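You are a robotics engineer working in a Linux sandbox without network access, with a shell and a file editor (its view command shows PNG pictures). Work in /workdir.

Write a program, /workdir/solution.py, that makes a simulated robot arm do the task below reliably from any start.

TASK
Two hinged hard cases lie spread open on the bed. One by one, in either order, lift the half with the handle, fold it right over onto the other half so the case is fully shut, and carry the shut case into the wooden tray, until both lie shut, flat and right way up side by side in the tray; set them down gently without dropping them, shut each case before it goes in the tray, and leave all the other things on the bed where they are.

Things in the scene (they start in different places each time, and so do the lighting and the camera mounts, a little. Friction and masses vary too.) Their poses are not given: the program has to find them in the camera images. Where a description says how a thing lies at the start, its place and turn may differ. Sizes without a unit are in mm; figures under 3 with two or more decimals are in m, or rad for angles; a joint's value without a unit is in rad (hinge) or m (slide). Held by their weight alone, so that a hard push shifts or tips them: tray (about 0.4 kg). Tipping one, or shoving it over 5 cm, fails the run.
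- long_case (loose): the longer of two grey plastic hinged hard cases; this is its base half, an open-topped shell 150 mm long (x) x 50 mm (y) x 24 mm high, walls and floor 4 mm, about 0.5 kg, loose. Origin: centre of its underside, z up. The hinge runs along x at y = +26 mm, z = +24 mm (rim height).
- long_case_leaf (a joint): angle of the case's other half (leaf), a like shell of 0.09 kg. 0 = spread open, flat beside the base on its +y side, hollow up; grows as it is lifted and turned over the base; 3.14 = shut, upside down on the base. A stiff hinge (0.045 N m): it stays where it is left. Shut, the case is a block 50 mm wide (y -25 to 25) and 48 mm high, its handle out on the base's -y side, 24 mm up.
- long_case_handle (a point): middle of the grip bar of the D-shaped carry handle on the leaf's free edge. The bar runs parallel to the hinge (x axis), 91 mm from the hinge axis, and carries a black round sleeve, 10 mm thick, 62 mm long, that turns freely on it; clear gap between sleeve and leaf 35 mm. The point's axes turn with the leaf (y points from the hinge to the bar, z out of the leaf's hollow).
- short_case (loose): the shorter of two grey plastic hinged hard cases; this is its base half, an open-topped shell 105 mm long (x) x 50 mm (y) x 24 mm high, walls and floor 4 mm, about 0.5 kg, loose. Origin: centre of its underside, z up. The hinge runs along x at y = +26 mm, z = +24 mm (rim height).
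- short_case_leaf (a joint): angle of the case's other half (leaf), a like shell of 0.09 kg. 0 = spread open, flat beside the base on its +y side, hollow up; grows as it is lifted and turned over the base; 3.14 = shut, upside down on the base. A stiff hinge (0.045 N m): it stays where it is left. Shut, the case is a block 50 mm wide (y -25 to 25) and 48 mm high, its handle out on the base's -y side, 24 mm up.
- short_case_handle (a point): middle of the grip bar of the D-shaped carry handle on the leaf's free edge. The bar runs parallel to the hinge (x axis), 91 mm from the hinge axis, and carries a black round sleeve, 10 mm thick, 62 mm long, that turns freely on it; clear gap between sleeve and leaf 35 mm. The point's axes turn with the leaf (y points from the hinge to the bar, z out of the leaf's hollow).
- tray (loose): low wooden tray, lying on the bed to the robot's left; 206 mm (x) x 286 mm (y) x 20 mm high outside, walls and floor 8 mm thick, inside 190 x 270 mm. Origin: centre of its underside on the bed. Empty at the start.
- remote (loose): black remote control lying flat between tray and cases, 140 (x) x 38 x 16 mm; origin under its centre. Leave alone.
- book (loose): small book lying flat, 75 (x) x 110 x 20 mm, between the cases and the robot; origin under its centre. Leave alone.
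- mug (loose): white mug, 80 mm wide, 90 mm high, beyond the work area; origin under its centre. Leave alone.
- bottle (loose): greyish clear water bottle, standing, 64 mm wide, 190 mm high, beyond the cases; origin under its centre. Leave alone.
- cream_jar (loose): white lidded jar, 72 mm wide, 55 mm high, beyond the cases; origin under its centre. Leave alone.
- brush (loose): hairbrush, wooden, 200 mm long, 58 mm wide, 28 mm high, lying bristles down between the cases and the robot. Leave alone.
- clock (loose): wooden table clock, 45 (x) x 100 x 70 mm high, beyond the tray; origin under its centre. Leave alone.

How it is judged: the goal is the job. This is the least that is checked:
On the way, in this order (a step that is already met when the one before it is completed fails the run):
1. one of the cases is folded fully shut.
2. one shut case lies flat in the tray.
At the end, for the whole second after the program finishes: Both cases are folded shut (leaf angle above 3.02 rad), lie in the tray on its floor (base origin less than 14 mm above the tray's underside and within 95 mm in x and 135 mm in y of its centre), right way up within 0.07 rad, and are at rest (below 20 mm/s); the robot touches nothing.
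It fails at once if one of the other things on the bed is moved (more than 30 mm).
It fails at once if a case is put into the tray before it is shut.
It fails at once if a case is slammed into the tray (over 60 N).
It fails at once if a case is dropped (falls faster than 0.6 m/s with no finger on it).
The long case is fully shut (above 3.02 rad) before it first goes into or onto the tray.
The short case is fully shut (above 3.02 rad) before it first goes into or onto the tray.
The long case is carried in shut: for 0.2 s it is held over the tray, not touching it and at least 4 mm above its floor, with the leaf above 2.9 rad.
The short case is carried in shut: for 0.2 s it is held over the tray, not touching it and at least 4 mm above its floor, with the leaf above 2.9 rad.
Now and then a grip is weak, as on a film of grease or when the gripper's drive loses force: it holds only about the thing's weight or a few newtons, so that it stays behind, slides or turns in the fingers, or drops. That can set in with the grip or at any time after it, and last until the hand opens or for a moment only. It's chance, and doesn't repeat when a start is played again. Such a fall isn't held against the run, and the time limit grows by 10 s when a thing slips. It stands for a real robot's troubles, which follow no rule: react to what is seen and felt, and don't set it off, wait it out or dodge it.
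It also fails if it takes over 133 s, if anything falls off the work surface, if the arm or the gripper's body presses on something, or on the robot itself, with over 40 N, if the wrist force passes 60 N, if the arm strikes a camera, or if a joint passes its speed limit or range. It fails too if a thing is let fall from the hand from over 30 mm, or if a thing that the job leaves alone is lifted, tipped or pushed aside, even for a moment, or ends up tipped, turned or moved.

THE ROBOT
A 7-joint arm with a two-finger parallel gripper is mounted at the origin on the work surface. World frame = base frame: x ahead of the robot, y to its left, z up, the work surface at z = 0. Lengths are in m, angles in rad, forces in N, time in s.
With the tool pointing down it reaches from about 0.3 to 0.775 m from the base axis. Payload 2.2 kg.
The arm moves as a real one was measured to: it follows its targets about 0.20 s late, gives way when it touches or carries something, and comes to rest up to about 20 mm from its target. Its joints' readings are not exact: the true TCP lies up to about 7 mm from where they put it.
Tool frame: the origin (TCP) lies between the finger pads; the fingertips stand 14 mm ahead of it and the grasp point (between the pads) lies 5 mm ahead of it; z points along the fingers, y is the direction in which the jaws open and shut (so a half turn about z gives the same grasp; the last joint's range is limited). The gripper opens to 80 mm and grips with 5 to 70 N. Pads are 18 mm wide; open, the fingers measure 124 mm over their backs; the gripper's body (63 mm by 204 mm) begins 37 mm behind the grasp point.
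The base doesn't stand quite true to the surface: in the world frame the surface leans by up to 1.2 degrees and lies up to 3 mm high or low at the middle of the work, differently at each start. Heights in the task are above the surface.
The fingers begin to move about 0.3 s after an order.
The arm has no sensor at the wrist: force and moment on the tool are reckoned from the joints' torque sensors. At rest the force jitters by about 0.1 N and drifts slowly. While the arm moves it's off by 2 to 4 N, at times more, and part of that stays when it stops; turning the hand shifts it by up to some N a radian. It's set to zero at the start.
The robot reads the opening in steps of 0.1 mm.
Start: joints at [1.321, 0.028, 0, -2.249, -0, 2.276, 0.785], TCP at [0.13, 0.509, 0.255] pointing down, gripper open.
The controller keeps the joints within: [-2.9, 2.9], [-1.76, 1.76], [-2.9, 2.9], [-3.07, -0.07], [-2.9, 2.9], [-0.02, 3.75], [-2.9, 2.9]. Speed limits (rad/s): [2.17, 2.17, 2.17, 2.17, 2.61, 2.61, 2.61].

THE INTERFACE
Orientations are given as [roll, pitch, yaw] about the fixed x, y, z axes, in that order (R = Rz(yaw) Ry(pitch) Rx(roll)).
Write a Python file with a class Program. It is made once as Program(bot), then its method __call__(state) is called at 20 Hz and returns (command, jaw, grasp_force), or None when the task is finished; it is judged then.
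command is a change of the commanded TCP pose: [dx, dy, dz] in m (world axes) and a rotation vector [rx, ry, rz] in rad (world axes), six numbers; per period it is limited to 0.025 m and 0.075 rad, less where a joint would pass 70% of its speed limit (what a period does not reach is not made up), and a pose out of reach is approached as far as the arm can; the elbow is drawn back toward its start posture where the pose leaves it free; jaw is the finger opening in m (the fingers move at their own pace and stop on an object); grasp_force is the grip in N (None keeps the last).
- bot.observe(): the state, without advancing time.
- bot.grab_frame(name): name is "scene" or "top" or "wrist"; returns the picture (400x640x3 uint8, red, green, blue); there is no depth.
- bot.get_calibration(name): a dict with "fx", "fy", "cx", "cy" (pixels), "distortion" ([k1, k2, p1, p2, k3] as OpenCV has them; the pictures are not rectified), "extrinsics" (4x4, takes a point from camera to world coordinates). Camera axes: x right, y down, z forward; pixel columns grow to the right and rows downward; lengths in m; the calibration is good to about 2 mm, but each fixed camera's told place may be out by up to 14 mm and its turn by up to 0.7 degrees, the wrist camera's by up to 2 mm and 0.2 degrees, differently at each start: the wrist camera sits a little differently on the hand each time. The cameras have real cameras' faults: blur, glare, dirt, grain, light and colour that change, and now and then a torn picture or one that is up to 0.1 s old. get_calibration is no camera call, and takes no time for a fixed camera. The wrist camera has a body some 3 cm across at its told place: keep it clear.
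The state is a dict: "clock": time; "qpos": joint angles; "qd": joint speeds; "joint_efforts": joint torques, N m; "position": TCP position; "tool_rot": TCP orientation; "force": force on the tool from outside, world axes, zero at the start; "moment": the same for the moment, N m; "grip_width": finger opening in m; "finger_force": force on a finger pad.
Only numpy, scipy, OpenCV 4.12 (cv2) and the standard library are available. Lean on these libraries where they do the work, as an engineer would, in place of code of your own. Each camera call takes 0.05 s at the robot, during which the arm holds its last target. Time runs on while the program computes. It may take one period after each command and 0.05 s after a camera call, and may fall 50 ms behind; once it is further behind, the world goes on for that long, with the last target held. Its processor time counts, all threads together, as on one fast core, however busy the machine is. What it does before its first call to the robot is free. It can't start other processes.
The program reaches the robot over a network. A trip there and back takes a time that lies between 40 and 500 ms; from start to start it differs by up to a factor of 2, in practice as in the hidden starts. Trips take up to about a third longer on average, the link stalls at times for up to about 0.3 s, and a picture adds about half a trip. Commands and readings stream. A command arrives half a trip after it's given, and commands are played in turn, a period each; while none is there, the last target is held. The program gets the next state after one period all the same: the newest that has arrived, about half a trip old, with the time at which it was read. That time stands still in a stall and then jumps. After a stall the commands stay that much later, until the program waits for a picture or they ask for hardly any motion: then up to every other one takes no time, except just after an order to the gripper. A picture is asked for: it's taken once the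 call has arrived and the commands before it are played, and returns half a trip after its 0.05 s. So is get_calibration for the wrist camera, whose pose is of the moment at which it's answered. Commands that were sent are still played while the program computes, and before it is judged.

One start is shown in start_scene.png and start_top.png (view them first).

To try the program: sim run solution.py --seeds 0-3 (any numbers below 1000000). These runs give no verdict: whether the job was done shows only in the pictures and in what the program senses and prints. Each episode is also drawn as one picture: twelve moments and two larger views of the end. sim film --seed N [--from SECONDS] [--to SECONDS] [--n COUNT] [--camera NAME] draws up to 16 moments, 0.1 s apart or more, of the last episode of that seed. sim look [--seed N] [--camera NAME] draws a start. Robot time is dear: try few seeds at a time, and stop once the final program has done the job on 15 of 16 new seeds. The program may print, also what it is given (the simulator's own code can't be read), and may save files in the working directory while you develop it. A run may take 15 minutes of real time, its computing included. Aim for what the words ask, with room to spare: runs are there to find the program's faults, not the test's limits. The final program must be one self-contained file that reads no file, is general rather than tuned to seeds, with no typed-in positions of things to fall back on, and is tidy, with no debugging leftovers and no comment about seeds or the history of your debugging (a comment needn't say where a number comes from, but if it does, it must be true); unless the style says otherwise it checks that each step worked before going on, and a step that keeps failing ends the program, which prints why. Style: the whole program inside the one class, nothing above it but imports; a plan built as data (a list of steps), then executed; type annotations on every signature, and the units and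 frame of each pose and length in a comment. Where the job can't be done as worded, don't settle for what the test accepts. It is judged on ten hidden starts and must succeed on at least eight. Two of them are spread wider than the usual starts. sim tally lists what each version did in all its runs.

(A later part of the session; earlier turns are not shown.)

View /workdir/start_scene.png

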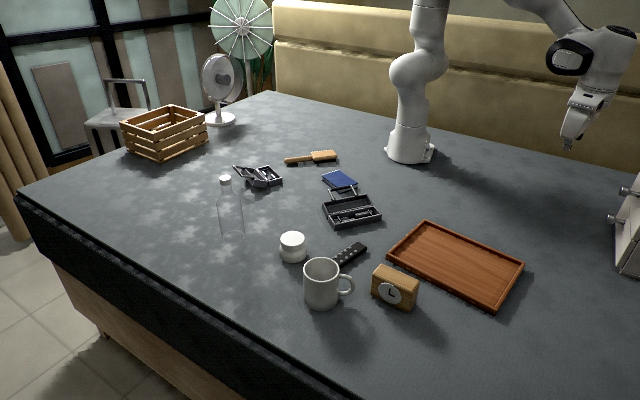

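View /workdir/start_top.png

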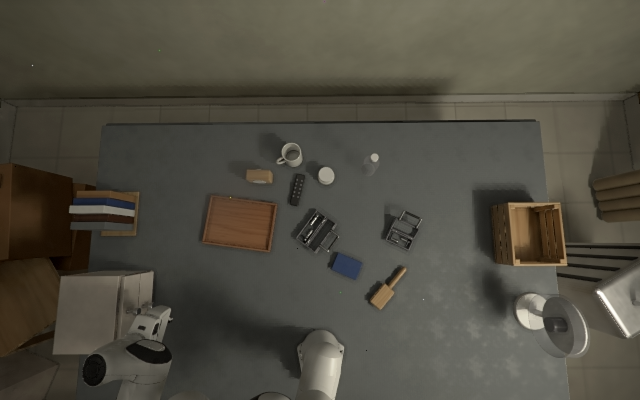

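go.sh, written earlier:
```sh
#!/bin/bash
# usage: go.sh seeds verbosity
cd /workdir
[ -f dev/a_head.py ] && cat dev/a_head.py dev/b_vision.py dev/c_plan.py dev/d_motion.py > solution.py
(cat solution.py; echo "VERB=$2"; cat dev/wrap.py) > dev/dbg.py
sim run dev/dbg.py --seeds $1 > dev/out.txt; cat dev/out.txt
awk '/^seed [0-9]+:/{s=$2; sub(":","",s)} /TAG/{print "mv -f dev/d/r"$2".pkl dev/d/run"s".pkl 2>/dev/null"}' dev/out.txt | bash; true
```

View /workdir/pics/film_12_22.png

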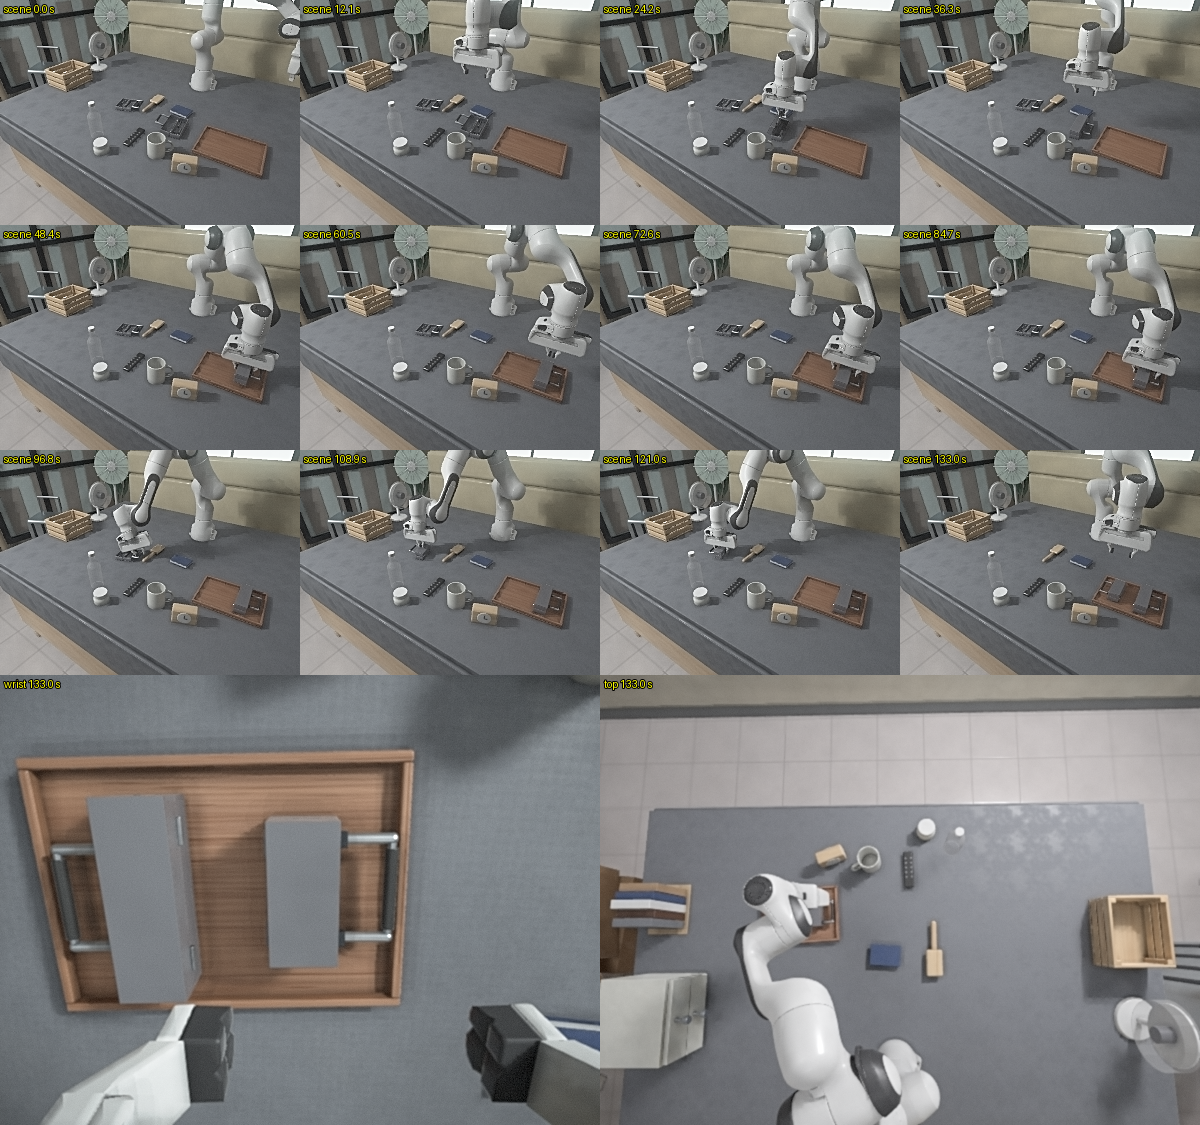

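```bash
cd /workdir && python3 - <<'E'
import sys; sys.path.insert(0,'dev'); from ed import F
f=F('solution.py')
# motion
f.rep('''    MOST_TRIM = np.array([0.02, 0.02, 0.02, 0.1, 0.05, 0.05])

''','').rep("    NO_ROOM = 12.0\n","").rep("    SIDES = (1, -1)\n\n","")
f.rep("    TRIES = 4\n",'''    TIGHT, NO_ROOM = 4.5, 9.0  # costs of motions that leave little of the margin, and none
    MOST_TRIM = np.array([0.02, 0.02, 0.02, 0.1, 0.05, 0.05])  # of a hand pose at one time, m and rad
    GRIP_TOLERANCE = np.array([0.004, 0.004, 0.0025])  # m, world
    CREEP = 0.003  # how far a slow descent stops short, m
    SAG = 0.016  # how far the hand falls short when it lifts a case, m
    SIDES = (1, -1)  # the tray's half (sign of y, tray frame) for the first case and for the second
    TRIES = 4
''')
f.between("    def _arrive(","    def _set_jaw",'''    def _approach(self, near: np.ndarray, hand: np.ndarray) -> Action:
        """Comes down to the hand pose near, corrects the arm's error there, and goes on slowly to the pose hand."""
        yield from self._move([self._above(near), near], 0.3)
        yield from self._trim()
        self.trim[2] -= self.CREEP
        self.goal[2] += self.CREEP
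        path = [near, hand]
        for _ in range(4):
            before = self.state["force"]
            yield from self._move(path, 0.1)
            yield from self._settle()
            if (np.abs(self._hand() - hand)[:3] < self.GRIP_TOLERANCE).all():
                return
            if np.linalg.norm(self.state["force"] - before) > 10:
                break
            self._take_up_error()
            path = [hand]
        raise self.Setback("the hand does not get to its place")

    def _lower_onto(self, hands: list[np.ndarray], speed: float) -> Action:
        """Follows hand poses at up to speed (m/s), and goes on down until the arm has given way to a support."""
        for depth in (0.014, 0.022, 0.030):
            hands = [*hands, hands[-1] - [0, 0, depth, 0, 0, 0]]
            yield from self._move(hands if depth < 0.02 else hands[-1:], speed)
            yield from self._settle()
            if self._hand()[2] - self.goal[2] > 0.010:
                return
            hands = hands[:-1]
        raise self.Setback("the hand meets nothing")

''')
f.between("    def _lower_onto(","    def _set_jaw",'''    def _lower_onto(self, hands: list[np.ndarray], speed: float) -> Action:
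        """Follows hand poses at up to speed (m/s), and goes on down until the arm has given way to a support."""
        *path, last = hands
        for depth in (0.014, 0.021, 0.028):
            yield from self._move([*path, last, last - [0, 0, depth, 0, 0, 0]] if path else [last - [0, 0, depth, 0, 0, 0]], speed)
            yield from self._settle()
            if self._hand()[2] - self.goal[2] > 0.011:
                return
            path = []
        raise self.Setback("the hand meets nothing")

''')
f.between("    def _lower_onto(","    def _set_jaw",'''    def _lower_onto(self, hands: list[np.ndarray], speed: float) -> Action:
        """Follows hand poses at up to speed (m/s), and goes on down until the arm has given way to a support."""
        path, last = hands, hands[-1]
        for depth in (0.014, 0.021, 0.028):
            yield from self._move([*path, last - [0, 0, depth, 0, 0, 0]], speed)
            yield from self._settle()
            if self._hand()[2] - self.goal[2] > 0.011:
                return
            path = []
        raise self.Setback("the hand meets nothing")

''')
f.rep('''        """Lets the arm come to rest and takes its error into the trim, for the motion that follows."""
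        yield from self._settle()
''','''        yield from self._settle()
        self._take_up_error()

    def _take_up_error(self) -> None:
        """Moves the goal to where the hand is, and the difference into the trim. The command stays as it is."""
''')
f.rep('''        """Goes up to the travel height and over to a hand pose at or above it."""
''','''        """Goes up to the travel height and over to a hand pose at or above it. The trim is dropped on the way."""
        self.goal, self.trim = self.goal + self.trim, np.zeros(6)
''')
f.rep('''        yield from self._trim()
        picture =''','''        yield from self._settle()
        picture =''')
f.between("        self.jaw = self.JAW_BAR\n","    def _check_shut",'''        self.jaw = self.JAW_BAR
        yield from self._approach(self._hand_on_bar(case.pose, fold, 0.025), self._hand_on_bar(case.pose, fold))
        stages = self._fold_stages(case.pose, fold, 40)
        yield from self._swing(case, [self._hand_on_bar(stage, fold) for stage in stages], 2 * self.SLEEVE_RADIUS)
        case.pose = stages[-1]

    def _swing(self, case: Body, arc: list[np.ndarray], width: float) -> Action:
        """Grips a part of the leaf that is width (m) thick, follows the hand poses of arc, and lets go."""
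        case.loose = True
        yield from self._grip(width, self.BAR_FORCE)
        yield from self._move(arc, 0.075, 0.8)
        yield from self._set_jaw(width + 0.02, self.BAR_FORCE)
        yield from self._move([self._drawn_back(0.035)], 0.2)
        case.loose = False

    def _press_shut(self, index: int) -> Action:
        """Follows the leaf's back down with closed fingertips until the leaf rests on the base."""
        case = self.cases[index]
        if case.pose[6] > self.SHUT_ANGLE:
            return
        half_turns = round((self.goal[3] - case.pose[5]) / np.pi)
        arc = [self._hand_pressing(case.pose, half_turns, angle) for angle in np.linspace(case.pose[6] - 0.25, np.pi, 8)]
        start = arc[0] + [0, 0, 0.01, 0, 0, 0]
        self.jaw = 0.0
        self.goal, self.trim = self.goal + self.trim, np.zeros(6)
        yield from self._move([np.array([*start[:2], max(start[2], self.goal[2] - 0.01), *start[3:]]), start], 0.2)
        case.loose = True
        yield from self._lower_onto(arc, 0.05)
        above = self._hand()[2] - arc[-1][2]
        print("   touch", round(above * 1e3, 1))
        if above > 0.01:
            raise self.Setback(f"the leaf stops {1000 * above:.0f} mm short")
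        case.pose[2] += above
        case.pose[6], case.loose = np.pi, False
        yield from self._move([arc[-1] + [0, 0, 0.02, 0, 0, 0]], 0.2)
        self.jaw = self.JAW_CASE

''')
f.rep('''    def _fold(self''','''    def _make_room(self, index: int) -> Action:
        """If something stands too near the handle, first raises the leaf by an end wall, the hand turned edgeways."""
        case = self.cases[index]
        if case.pose[6] > 1.2 or (direct := self._plan_fold(case)[0]) < self.TIGHT:
            return
        cost, arc = self._plan_raise(case)
        raised = np.append(case.pose[:6], case.pose[6] + self.RAISE)
        if cost + self._plan_fold(replace(case, pose=raised))[0] + 1 > direct:
            return
        self.jaw = self.JAW_BAR
        yield from self._approach(arc[0], arc[1])
        yield from self._swing(case, list(arc[1:]), self.SHELL_WALL)
        case.pose = raised
        yield from self._measure_case(index)

    def _fold(self''')
f.rep("from dataclasses import dataclass","from dataclasses import dataclass, replace")
f.rep("if other is not case for","if other.name != case.name for")
f.rep("    JAW_OPEN, JAW_BAR","    RAISE = 0.8  # by how much a leaf is raised to clear its handle, rad\n    JAW_OPEN, JAW_BAR")
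f.rep("[1.2, 2.5], [fold","[1.5, 2.6], [fold").rep("(0.0, 0.2, 0.4, 0.6, -0.25), (0.0, -0.3, -0.55)","(0.0, 0.2, 0.4, 0.6, -0.25), (0.0, -0.3, -0.55)")
f.rep("point: np.ndarray, half_turns: int, lean","point: np.ndarray, half_turns: float, lean")
f.rep('''    # ------------------------------------------------------------------ planning the carry
''','''    def _plan_raise(self, case: Body) -> tuple[float, Optional[np.ndarray]]:
        """The best way to raise a leaf by an end wall, with its cost: hand poses from just above the grip on."""
        obstacles, options = self._obstacles(case), []
        for side, turns, lean in itertools.product((-1, 1), self._half_turns(case.pose + [0, 0, 0, 0, 0, np.pi / 2, 0]), (-0.15, 0.0)):
            wall = np.array([side * (case.size[0] - self.SHELL_WALL) / 2, 2 * self.HINGE[1] + 0.002, self.SHELL_HEIGHT - 0.002])
            stages = [(0.0, 0.03)] + [(rise, 0.0) for rise in np.linspace(0, self.RAISE, 12)]
            arc = np.array([self._hand_at(case.pose, self._on_leaf(wall, case.pose[6] + rise), turns + 0.5, lean + rise,
                                          self.BAR_DEPTH + back) for rise, back in stages])
            options.append((0.1 * abs(arc[0, 3] - self.goal[3]) + lean + 0.15, arc))
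        return self._clearest(options, lambda arc: self._intrusion(self._hand_points(arc, self.JAW_BAR), obstacles)
                              if self._reachable(arc) else np.inf)

    # ------------------------------------------------------------------ planning the carry
''')
f.rep("0.058 if handle_outward","0.052 if handle_outward")
f.between("        pose = self.cases[index].pose\n        x, y, z","    def _check_stowed",'''        case, side = self.cases[index], self.SIDES[index]
        x, y, z = self._in_tray_frame(case.pose[:3])
        corners = [solid.centre + solid.axes @ (solid.half * signs) for solid in self._case_solids(case, case.pose)
                   for signs in itertools.product((-1, 1), repeat=3)]
        leaves_room = index > 0 or (side * self._in_tray_frame(np.array(corners))[:, 1]).min() > -0.008
        return bool(case.pose[6] > self.SHUT_ANGLE and np.abs(case.pose[3:5]).max() < 0.05 and leaves_room
                    and z < self.TRAY_WALL + 0.008 and abs(x) < 0.05 and 0 < side * y < 0.11)

    def _carry(self, index: int) -> Action:
        """Grips the shut case across both shells, takes it to its half of the tray and sets it down."""
        case = self.cases[index]
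        if self._is_stowed(index):
            return
        half_turns, route, slot = self._plan_carry(case, self.SIDES[index])
        self.jaw = self.JAW_CASE
        yield from self._approach(self._hand_at(case.pose, self.CASE_GRIP, half_turns, back=0.048), route[0])
        case.loose = True
        yield from self._grip(self.CASE_WIDTH, self.CASE_FORCE)
        self.trim[2] += self.SAG
        self.goal[2] -= self.SAG
        yield from self._move([route[1]], 0.1)
        yield from self._settle()
        self.S.append(("wrist", self.bot.grab_frame("wrist"), {**self.wrist, "extrinsics": self._tool_frame() @ self.wrist_mount}, self.state, "inhand"))
        self.goal[:2], self.trim[:2] = self.goal[:2] + self.trim[:2], 0
        yield from self._move([*route[1:-1], route[-1] + [0, 0, 0.024, 0, 0, 0]], 0.25, 1.1)
        yield from self._trim()
        yield from self._lower_onto([route[-1] + [0, 0, 0.02, 0, 0, 0], route[-1]], 0.04)
        print("   floor", round((self._hand()[2] - route[-1][2]) * 1e3, 1))
        slot[:2] = self._hand()[:2]
        yield from self._set_jaw(self.JAW_CASE - 0.004, self.CASE_FORCE)
        case.pose, case.loose = slot, False
        yield from self._move([route[-1] + [0, 0, 0.04, 0, 0, 0]], 0.15)

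''')
f.rep('''    def _in_tray_frame(self, pose: np.ndarray) -> np.ndarray:
        """A body pose's origin (m) in the tray's frame."""
        return Rotation.from_euler("xyz", self.tray.pose[3:6]).inv().apply(pose[:3] - self.tray.pose[:3])''','''    def _in_tray_frame(self, points: np.ndarray) -> np.ndarray:
        """Takes points (m) from the world to the tray's frame."""
        return Rotation.from_euler("xyz", self.tray.pose[3:6]).inv().apply(points - self.tray.pose[:3])''')
f.rep("self._move([self.goal + np.append(self._tool_turn(self.goal).apply([0, 0, -0.04]), [0, 0, 0])], 0.12)","self._move([self._drawn_back(0.045)], 0.15)")
f.rep('''    def _tick(self)''','''    def _drawn_back(self, distance: float) -> np.ndarray:
        """The goal, drawn back along the fingers by distance (m)."""
        return self.goal + np.append(self._tool_turn(self.goal).apply([0, 0, -distance]), np.zeros(3))

    def _tick(self)''')
f.between('''                          self.Step(f"fold the {which}''',"        self.run =",'''                          self.Step(f"make room at the {which} case", self._make_room, (index,), resume=1),
                          self.Step(f"fold the {which} case", self._fold, (index,), resume=2),
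                          self.Step(f"press the {which} case shut", self._press_shut, (index,), resume=3),
                          self.Step(f"check that the {which} case is shut", self._check_shut, (index,), resume=4),
                          self.Step(f"carry the {which} case", self._carry, (index,), resume=5),
                          self.Step(f"check the {which} case in the tray", self._check_stowed, (index,), resume=6)]
''')
f.save()
f=F('dev/wrap.py')
f.rep("(st['clock']>131 and len(s.L)%40==0)","(st['clock']>125 and len(s.L)%40==0)")
f.rep("        r=super().__call__(st)\n","        try: r=super().__call__(st)\n        except Exception:\n            import traceback; traceback.print_exc(); r=None\n        if len(s.L)%300==299: s.dump()\n")
f.between("            pickle.dump(","        return r","            s.dump()\n")
f.t+="""    def dump(s):
        if not hasattr(s,'told'): s.told=print('TAG',s.tag)
        pickle.dump(dict(L=s.L,S=s.S,F=s.F,things=[tuple(t) for t in s.things]),open(f'/workdir/dev/d/r{s.tag}.pkl','wb'))
"""
f.save()
E
rm -f m.png; dev/go.sh 1 2; python3 dev/show.py 1
```

View /workdir/m.png

```text
seed 1: ran (111.2 s, 3.58 s of it while the program computed)
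  peaks (forces smoothed over 0.04 s; joint_speed as a share of its limit): {'wrist_N': 15.53, 'joint_speed': 0.69}
  printed:
    0.1 > map the bed
    0.2 > measure the tray
          4.3 err [ -2.7  -2.4  -3.8  16.4  -9.2 -15.9] F [-4.4  1.9 -0.5] w 80.0 0.0 z 330
       fit tray [541.5 359.9   4.3] [-0.     0.008  0.154  0.   ] 67 0.96
    4.8 > find a case
          7.7 err [ -3.7   4.7  -4.2  -2.3 -12.6  -6. ] F [-3.4  0.8  0. ] w 80.0 0.0 z 330
       fit long case [ 533.4 -219.7    3.2] [-0.001 -0.006  4.383  0.462] 128 0.68
       fit short case [ 540.8 -198.4    3.4] [ 0.    -0.004  4.383  0.464] 73 0.53
    8.1 > find the other case
          10.4 err [-4.7  4.3 -4.5 11.5 13.6 -8.8] F [-2.9  0.6  0.2] w 80.0 0.0 z 330
       fit short case [633.3  78.1   0.5] [0.006 0.002 2.53  0.214] 133 0.73
    10.9 > choose the order
       fold long case 11.69 (-1, 0.0, 0.0, 0.015, 0.0)
       fold short case 0.06 (-1, 0.0, 0.0, 0.0, 0.0)
    11.1 > measure the first case
          13.7 err [ 2.   1.9 -4.7 10.9 -9.1 17. ] F [-3.7  3.5 -0.3] w 80.0 0.0 z 225
       fit short case [634.   81.4  -0.4] [ 0.009 -0.007  2.54   0.168] 121 0.73
    14.2 > make room at the first case
       fold short case 0.0 (-1, 0.0, 0.0, 0.0, 0.0)
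    14.2 > fold the first case
       fold short case 0.0 (-1, 0.0, 0.0, 0.0, 0.0)
          16.2 err [ -5.9   1.8  -1.8  12.1 -12.6   4.4] F [-5.7  1.1  1. ] w 34.0 0.0 z 70
          17.7 err [-1.7 -0.1 -0.   2.  -2.5  1.1] F [-4.9  4.1 -0.7] w 34.0 0.0 z 45
          18.7 err [-1.5  0.2 -0.  -0.2 -0.3  2.1] F [-4.3  3.3 -0.2] w 9.1 30.0 z 45
    TAG 15299650
          23.4 err [ 0.3  1.7 -1.6 -3.5 22.2 -0.4] F [-4.1  3.8  1. ] w 30.1 0.0 z 67
    23.9 > press the first case shut
          26.9 err [-7.8 -0.6 14.6  5.9 -4.5 10. ] F [-7.9  1.   8.2] w 0.4 4.1 z 47
       touch 0.6
    27.5 > check that the first case is shut
          29.2 err [ 0.   0.5 -1.6  9.8  7.1 -2. ] F [-2.3  5.  -0.7] w 68.0 0.0 z 225
       fit short case [638.2  84.8   1.7] [ 0.01  -0.008  2.534  3.142] 44 0.64
    29.6 > carry the first case
       carry z 0.074 yaw [-0.608  0.154]
          31.6 err [-5.9  2.8 -3.   2.7 -6.   9.9] F [-5.3  1.5  0.2] w 68.0 0.0 z 75
          33.3 err [-2.2  0.9  0.8 -0.5 -0.8  2.4] F [-5.4  2.5  1.1] w 68.0 0.0 z 27
          34.3 err [-2.1  0.8  0.9 -0.6 -0.7  2.2] F [-7.1  2.6  1.4] w 49.6 65.0 z 27
          36.1 err [ 5.2  2.  -3.  -0.6  3.  -3.7] F [-5.4  2.7 -6.2] w 49.6 65.0 z 74
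          40.1 err [ -8.3  -4.6   2.8 -17.    4.8   2.5] F [-4.   1.2 -6.6] w 49.6 65.0 z 61
          42.4 err [ -0.3  -2.2  14.1   6.7 -15.2   6. ] F [-4.3 -0.1  1.4] w 49.6 65.0 z 23
       floor 0.1
          43.4 err [  2.2  -0.3  14.6   6.2 -12.5  -2. ] F [-3.5  1.8 -0.5] w 64.1 0.0 z 23
    44.2 > check the first case in the tray
          45.8 err [  1.4   0.1  -1.7  15.9  -7.  -12.7] F [-2.8 -1.1  0.1] w 64.1 0.0 z 225
       fit short case [535.1 408.9  12.8] [ 0.003 -0.     3.299  3.149] 42 0.63
    46.3 > measure the second case
          50.2 err [ -4.9   3.8  -2.9 -10.6  -1.6   8.5] F [ 0.2 -0.4  1.2] w 64.1 0.0 z 225
       fit long case [ 532.9 -219.7    2.3] [-0.004 -0.018  4.383  0.472] 119 0.68
    50.7 > make room at the second case
       fold long case 12.35 (-1, 0.2, 0.0, 0.015, 0.0)
       fold long case 0.99 (-1, 0.6, 0.0, 0.0, 0.0)
          54.5 err [ -4.3   5.5  -3.2 -15.6  -9.6 -22.8] F [ 0.7  5.4 -1. ] w 34.0 0.0 z 70
          55.9 err [ 0.1 -1.8 -0.5  5.7 14.6 -1.7] F [ 0.9  6.1 -0.4] w 34.0 0.0 z 41
          57.0 err [ 0.9 -0.3 -0.7  8.2 14.5  0.4] F [0.8 6.6 1.3] w 3.8 30.0 z 41
          59.8 err [  3.2  -2.1  -1.4   4.3  -4.  -14.1] F [ 0.1  6.4 -0.7] w 23.9 0.0 z 55
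          63.8 err [ -3.4   8.7 -16.7 108.3 -52.3  49.5] F [ 1.5  0.6 -0.2] w 23.9 0.0 z 225
       fit long case [ 536.1 -230.1   -2.4] [-0.006 -0.019  4.39   1.171] 93 0.6
    64.2 > fold the second case
       fold long case 0.79 (-1, 0.6, 0.0, 0.0, 0.0)
          66.7 err [-3.7 13.4 -7.8 76.9 18.3 79.6] F [-1.4  2.8 -0.2] w 34.0 0.0 z 130
          68.3 err [-3.4  0.3 -2.4 -4.5  3.4 32.2] F [-1.4  3.   1.4] w 34.0 0.0 z 109
          69.5 err [-2.2 -2.  -2.4 -5.6  0.2 31.2] F [-2.1  0.8  2. ] w 0.4 0.0 z 109
    69.5 s, fold the second case: the fingers closed to 0 mm, not 10 mm
          70.1 err [-2.  -2.7 -2.2 -6.6 -0.8 30.9] F [-2.   0.5  1.4] w 0.4 0.0 z 109
          71.2 err [-1.5 -2.8 -1.9 -6.8 -1.7 31.5] F [-1.4  0.8  0.3] w 16.5 0.0 z 109
    71.9 > measure the second case
          73.9 err [ -4.2  10.7  -8.   98.4 -17.2  21. ] F [ 2.   1.  -0.6] w 16.5 0.0 z 290
       fit long case [ 537.9 -233.8    2.1] [ 0.014 -0.029  4.39   1.266] 116 0.66
          76.6 err [ -4.9  11.6  -8.7 105.8   2.5  31.9] F [2.4 0.9 0.2] w 16.5 0.0 z 225
       fit long case [ 539.4 -231.4    4.8] [ 0.021 -0.026  4.393  1.282] 106 0.65
    77.1 > make room at the second case
    77.1 > fold the second case
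       fold long case 0.6 (-1, 0.6, 0.0, 0.0, 0.0)
          79.2 err [-5.7 10.6 -9.5 75.8 39.8 83.2] F [0.9 2.8 0.3] w 34.0 0.0 z 141
          80.8 err [-1.3  1.2 -1.1  2.7  1.9 49.7] F [-2.   2.1  1.4] w 34.0 0.0 z 121
          81.8 err [-0.8  1.4 -0.7 -1.3  0.3 46.2] F [-1.8  3.3  2.1] w 9.1 29.8 z 121
          85.8 err [  1.    1.    2.   12.9 -31.4  -5.2] F [ 0.1  0.8 -0. ] w 30.1 0.0 z 72
    86.4 > press the second case shut
          89.4 err [ 1.3 10.6 11.3 88.5 21.7 19.1] F [-4.3  3.  15.1] w 0.4 7.2 z 53
       touch -2.7
    90.0 > check that the second case is shut
          91.6 err [ 1.4  9.8 -6.3 94.5  9.3 47.9] F [1.1 0.9 0.9] w 68.0 0.0 z 225
       fit long case [ 540.  -229.4    4.6] [ 0.018 -0.025  4.387  3.134] 51 0.67
    92.1 > carry the second case
       carry z 0.074 yaw [1.245 0.154]
          94.1 err [ -4.6  10.5  -7.6 106.9  24.6  18.8] F [ 0.3 -1.9  0. ] w 68.0 0.0 z 78
          95.9 err [-1.   2.   0.4 20.1  3.2 22.5] F [0.3 0.6 0.3] w 68.0 0.0 z 30
          96.9 err [-0.8  1.8  0.5 19.7  2.2 22.5] F [-0.8  1.3  1. ] w 49.6 64.9 z 30
          98.6 err [  4.4  -2.4   0.9  -4.4 -10.7  34.1] F [-0.4  0.2 -6.3] w 49.6 64.9 z 74
          103.4 err [ -7.4   2.1   4.5  18.1 -27.9  28.3] F [-3.3  0.6 -5.3] w 49.6 64.9 z 61
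          105.7 err [ -1.9  -1.7  14.1  -0.3 -16.9  10.3] F [-4.  -0.8  1.9] w 49.6 64.8 z 23
       floor 0.1
          106.7 err [  1.    0.   12.4  -0.7 -12.2   1.9] F [-4.4  0.9  0. ] w 63.9 0.0 z 23
    107.5 > check the second case in the tray
          109.1 err [-2.   7.2 -7.3 85.3  5.8 27.7] F [-2.   0.8  0.6] w 64.1 0.0 z 225
       fit long case [558.4 278.8  12.3] [ 0.003 -0.001  3.275  3.148] 48 0.64
    109.5 s: both cases lie shut in the tray.
seed 1 drawn, picture: /workdir/pics/film_13_1.png
1 run
```

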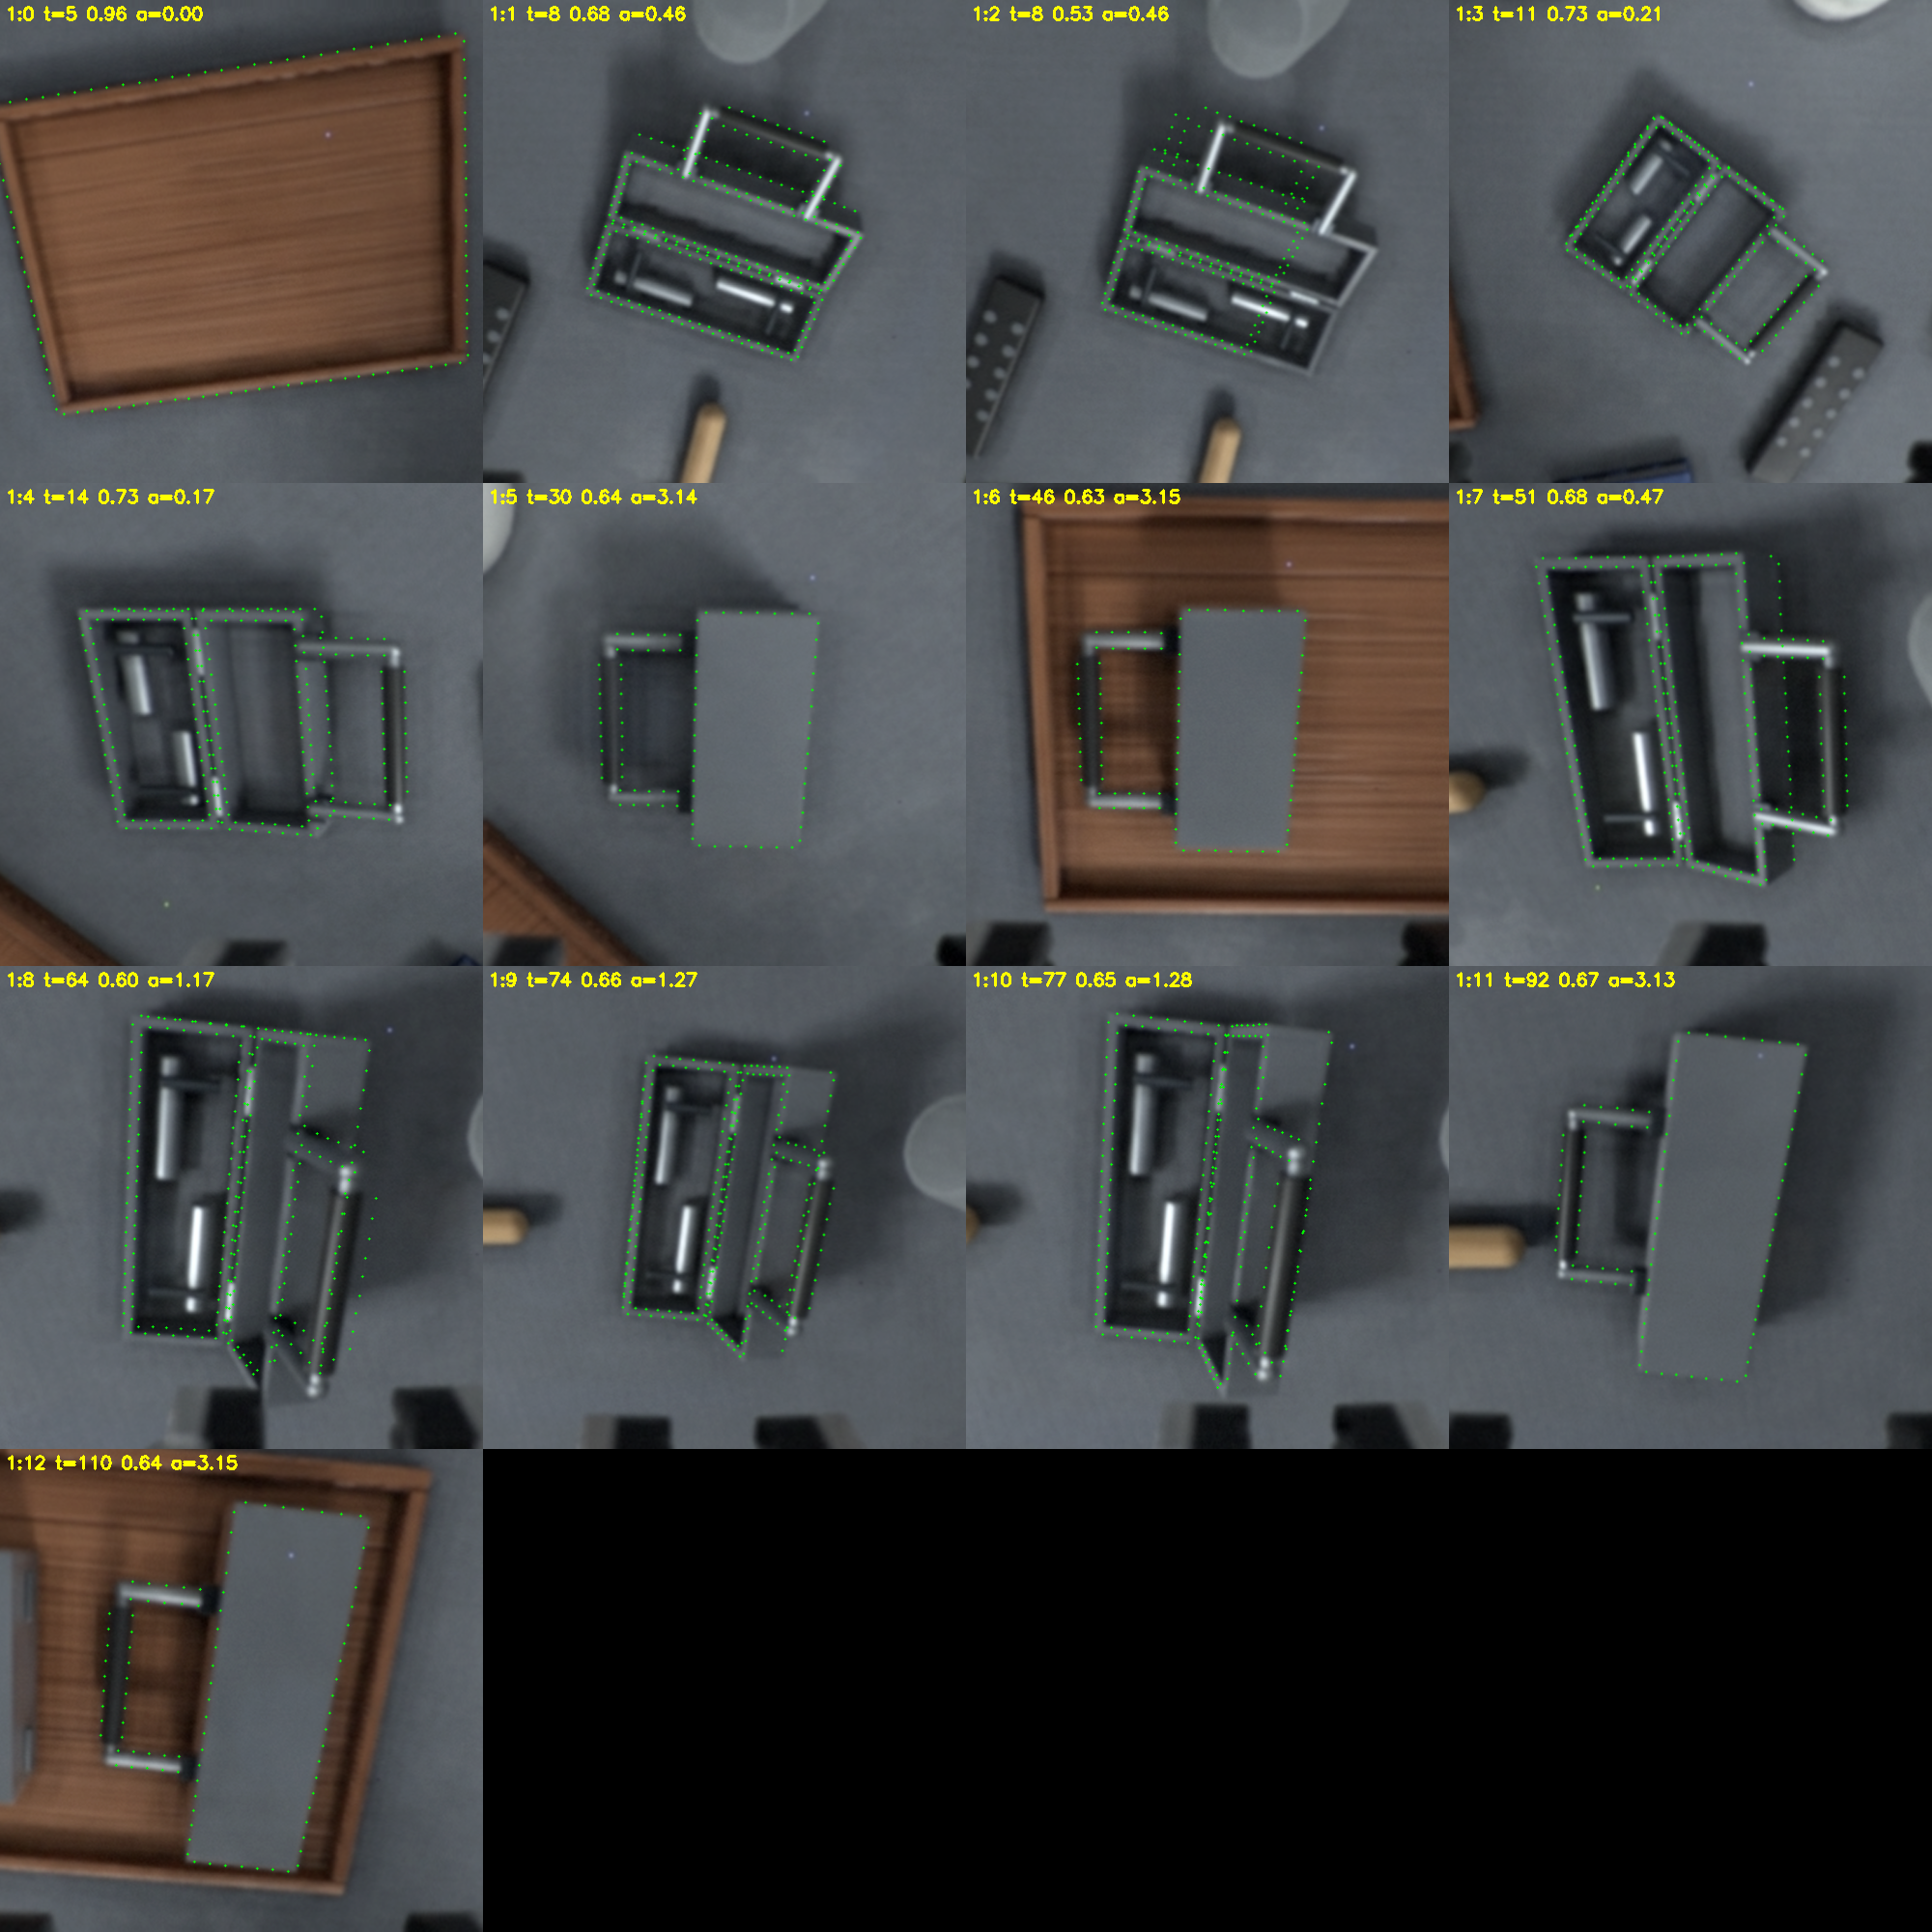

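```bash
cd /workdir && python3 - <<'E'
import sys; sys.path.insert(0,'dev'); from ed import F
f=F('solution.py')
f.rep('''        if case.pose[6] < self.COVERED_ANGLE:
            poses = self._varied(case.pose, [0], case.pose[6] + np.arange(-0.3, 0.31, 0.04), (-0.003, 0.003))
            guesses, spread = self._scan(view, field, case, poses, 0.006, 0.0015, 4), self.NEW_SPREAD
''','''        if np.abs(case.pose[3:5]).max() < self.LEVEL:
            case.pose[3:5] = 0
        if case.pose[6] < self.COVERED_ANGLE:
            poses = self._varied(case.pose, (-0.025, 0, 0.025), case.pose[6] + np.arange(-0.25, 0.26, 0.05), (-0.002, 0.002))
            guesses, spread = self._scan(view, field, case, poses, 0.0165, 0.0015, 6), self.NEW_SPREAD
''')
f.rep("np.abs(case.pose[3:5]).max() < 0.05 and","np.abs(case.pose[3:5]).max() < self.LEVEL and")
f.rep("    RAISE = 0.8","    LEVEL = 0.05  # most tilt of a case that lies flat, rad\n    RAISE = 0.8")
f.rep("    GRIP_TOLERANCE","    USUAL_ERROR = np.array([0.008, 0.008, 0.007, 0.035, 0.03, 0.03])  # of the untrimmed hand pose, m and rad\n    GRIP_TOLERANCE")
f.rep('''        yield from self._settle()
        picture =''','''        yield from self._settle()
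        error = self._hand() - self.goal
        lost = error - np.clip(error, -self.USUAL_ERROR, self.USUAL_ERROR)  # motion that the speed limits cut off
        self.goal, self.sent = self.goal + lost, self.sent + lost
        picture =''')
f.rep('''            yield from self._move([self._above(self.goal) - [0, 0, 0.015, 0, 0, 0], hand])
''','''            top = self._above(self.goal) - [0, 0, 0.015, 0, 0, 0]
            yield from self._move([top, self._upright(top), hand])
''')
f.rep("self._move([self._above(near), near], 0.3)","self._move([self._upright(self._above(near)), self._above(near), near], 0.3)")
f.rep('''    def _fold_intrusion''','''    @staticmethod
    def _upright(hand: np.ndarray) -> np.ndarray:
        """The hand pose with the fingers straight down. Yawing a leaning hand can be too fast for the wrist."""
        return hand * [1, 1, 1, 1, 0, 0]

    def _fold_intrusion''')
f.rep("np.linalg.norm(steps[:, 3:], axis=1) / rate","np.linalg.norm(steps[:, 3:] * [1, 1.5, 1.5], axis=1) / rate")
f.rep("self._move(arc, 0.075, 0.8)","self._move(arc, 0.075, 1.1)")
f.save()
E
cat > dev/sum.sh <<'E'
#!/bin/bash
cd /workdir; dev/go.sh $1 1 > /dev/null; grep -vE "^ +[0-9.]+ > |TAG|printed|carry z|fit tray" dev/out.txt | grep -vE "${2:-zzzz}" | cut -c1-170; cat dev/out.txt >> dev/all.txt
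E
chmod +x dev/sum.sh; dev/sum.sh 2-5
```

```text
seed 2: ran (92.08 s, 2.42 s of it while the program computed)
  peaks (forces smoothed over 0.04 s; joint_speed as a share of its limit): {'wrist_N': 10.95, 'joint_speed': 0.41}
       fit long case [ 584.1 -240.4   -1.5] [-0.    -0.003  5.363  0.389] 116 0.63
       fit short case [ 597.9 -257.9    0. ] [ 0.    -0.001  5.362  0.398] 65 0.5
       fit short case [712.  -27.6   0.8] [ 0.003 -0.001  1.41   0.291] 150 0.8
       fold long case 0.09 (-2, 0.0, 0.0, 0.0, 0.0)
       fold short case 0.77 (0, 0.0, 0.0, 0.0, 0.018)
       fit long case [ 584.3 -233.    -1.4] [ 0.001 -0.002  5.359  0.398] 105 0.63
       fold long case 0.0 (-2, 0.0, 0.0, 0.0, 0.0)
       fold long case 0.0 (-2, 0.0, 0.0, 0.0, 0.0)
       touch -0.5
       fit long case [ 586.8 -242.5   -0.3] [0.002 0.    5.335 3.146] 70 0.83
       floor 1.1
       fit long case [477.3 281.1  13.9] [ 0.002 -0.003  6.094  3.146] 57 0.73
       fit short case [714.7 -21.6   4.8] [-0.004  0.001  1.412  0.237] 115 0.71
       fold short case 0.0 (-1, 0.0, 0.0, 0.0, 0.0)
       fold short case 0.0 (-1, 0.0, 0.0, 0.0, 0.0)
       touch -2.6
       fit short case [721.9 -22.3   3.3] [-0.001 -0.002  1.396  3.139] 53 0.74
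       floor -0.1
       fit short case [442.8 121.7  12.4] [-0.001  0.002  2.961  3.141] 36 0.57
    90.4 s: both cases lie shut in the tray.
seed 3: ran (90.69 s, 2.6 s of it while the program computed)
  peaks (forces smoothed over 0.04 s; joint_speed as a share of its limit): {'wrist_N': 13.81, 'joint_speed': 0.4}
       fit long case [ 577.8 -154.4    2.2] [0.003 0.004 0.297 0.462] 73 0.44
       fit short case [ 599.5 -148.1   -0.2] [ 0.003 -0.001  0.3    0.428] 118 0.67
       fit long case [ 423.5 -258.9   -4.5] [-0.001 -0.005  4.684  0.39 ] 94 0.55
       fold long case 0.15 (-1, 0.0, 0.0, 0.0, 0.0)
       fold short case 0.03 (0, 0.0, 0.0, 0.0, 0.0)
       fit short case [ 598.9 -147.     2.9] [-0.01  -0.011  0.302  0.433] 99 0.68
       fold short case 0.0 (0, 0.0, 0.0, 0.0, 0.0)
       fold short case 0.0 (0, 0.0, 0.0, 0.0, 0.0)
       touch -4.1
       fit short case [ 602.7 -152.5    2.7] [-0.002 -0.003  0.312  3.136] 53 0.74
       floor 5.5
       fit short case [449.8 381.6   8.3] [-0.     0.001  0.004  3.14 ] 50 0.71
       fit long case [ 424.3 -256.1   -4.9] [ 0.008 -0.01   4.685  0.366] 117 0.66
       fold long case 0.0 (-1, 0.0, 0.0, 0.0, 0.0)
       fold long case 0.0 (-1, 0.0, 0.0, 0.0, 0.0)
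       touch -0.5
       fit long case [ 423.9 -259.9   -4.1] [ 0.004 -0.003  4.674  3.15 ] 65 0.79
       floor 2.5
       fit long case [456.1 223.2   8.7] [-0.001  0.003  3.14   3.139] 47 0.62
    89.0 s: both cases lie shut in the tray.
seed 4: ran (81.05 s, 2.2 s of it while the program computed)
  peaks (forces smoothed over 0.04 s; joint_speed as a share of its limit): {'wrist_N': 10.77, 'joint_speed': 0.41}
       fit long case [ 598.4 -278.     4. ] [ 0.009 -0.001  2.21   0.428] 126 0.61
       fit short case [ 599.1 -278.9    4. ] [ 0.006 -0.001  2.208  0.459] 82 0.53
       fit short case [590.9  39.1   2.1] [ 0.001 -0.001  3.218  0.605] 87 0.57
       fold long case 0.39 (-1, 0.0, -0.3, 0.0, 0.0)
       fold short case 0.01 (-1, 0.0, 0.0, 0.0, 0.0)
       fit short case [590.   42.4   0.3] [ 0.004 -0.002  3.223  0.599] 94 0.65
       fold short case 0.0 (-1, 0.0, 0.0, 0.0, 0.0)
       fold short case 0.0 (-1, 0.0, 0.0, 0.0, 0.0)
       touch 3.5
       fit short case [593.5  42.    1.1] [ 0.002 -0.002  3.228  3.148] 33 0.53
       floor -2.2
       fit short case [450.8 309.1  15.3] [ 0.004 -0.001  2.959  3.149] 29 0.5
       fit long case [ 600.7 -274.9    2.2] [0.01  0.006 2.217 0.475] 114 0.67
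       fold long case 0.3 (-1, 0.0, -0.3, 0.0, 0.0)
       fold long case 0.3 (-1, 0.0, -0.3, 0.0, 0.0)
       touch 2.8
       fit long case [ 601.4 -275.5    4. ] [ 0.004 -0.     2.198  3.152] 33 0.5
       floor 0.3
       fit long case [419.7 178.   13.4] [0.001 0.003 2.95  3.145] 48 0.64
    79.5 s: both cases lie shut in the tray.
seed 5: ran (112.87 s, 3.27 s of it while the program computed)
  peaks (forces smoothed over 0.04 s; joint_speed as a share of its limit): {'wrist_N': 14.07, 'joint_speed': 0.41}
       fit long case [ 531.6 -111.9   -1.1] [0.001 0.005 1.949 0.556] 109 0.56
       fit short case [ 531.8 -111.6    0.5] [0.001 0.    1.957 0.374] 63 0.47
       fit short case [ 458.1 -319.    -2.6] [ 0.003 -0.001  1.166  0.552] 119 0.66
       fold long case 0.12 (-1, 0.0, 0.0, 0.0, 0.0)
       fold short case 0.12 (0, 0.0, 0.0, 0.0, 0.0)
       fit long case [ 531.2 -111.    -1.1] [0.002 0.002 1.963 0.568] 105 0.63
       fold long case 0.0 (-1, 0.0, 0.0, 0.0, 0.0)
       fold long case 0.0 (-1, 0.0, 0.0, 0.0, 0.0)
       touch 0.5
       fit long case [ 535.4 -111.2    0.2] [0.001 0.001 1.954 3.144] 29 0.46
       floor 1.5
       fit long case [591.1 275.4  14.1] [ 0.001 -0.     3.033  2.902] 39 0.58
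    47.3 s, check the first case in the tray: it does not lie shut and flat in its half of the tray
       fit long case [591.2 275.6  14.3] [0.001 0.    3.033 2.902] 39 0.57
       touch 0.0
       fit long case [592.  276.6  12.7] [0.001 0.001 3.016 2.903] 39 0.56
    55.4 s, check that the first case is shut: its leaf stands at 2.90 rad
       fit long case [592.1 276.2  13.5] [0.001 0.    3.029 2.901] 39 0.57
       touch 0.8
       fit long case [593.4 277.4  13.6] [0.001 0.001 3.019 2.902] 36 0.54
    63.3 s, check that the first case is shut: its leaf stands at 2.90 rad
       fit long case [593.5 277.2  14.1] [0.001 0.001 3.025 2.901] 35 0.53
       touch 0.3
       fit long case [594.  273.   15.5] [-0.     0.002  3.026  3.14 ] 34 0.51
       fit long case [594.1 273.   15.7] [-0.     0.003  3.026  3.141] 35 0.52
       fit short case [ 457.9 -317.9   -2.7] [-0.002  0.006  1.172  0.537] 81 0.6
       fold short case 0.0 (0, 0.0, 0.0, 0.0, 0.0)
       fold short case 0.0 (0, 0.0, 0.0, 0.0, 0.0)
       touch -1.7
       fit short case [ 466.1 -318.3   -3.3] [0.001 0.    1.176 3.144] 46 0.67
       floor 0.8
       fit short case [586.7 166.2  14.2] [ 0.003  0.001 -0.122  3.147] 42 0.63
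    111.2 s: both cases lie shut in the tray.
seed 2 drawn, picture: /workdir/pics/film_17_2.png
seed 3 drawn, picture: /workdir/pics/film_17_3.png
seed 4 drawn, picture: /workdir/pics/film_17_4.png
seed 5 drawn, picture: /workdir/pics/film_17_5.png
4 run
```

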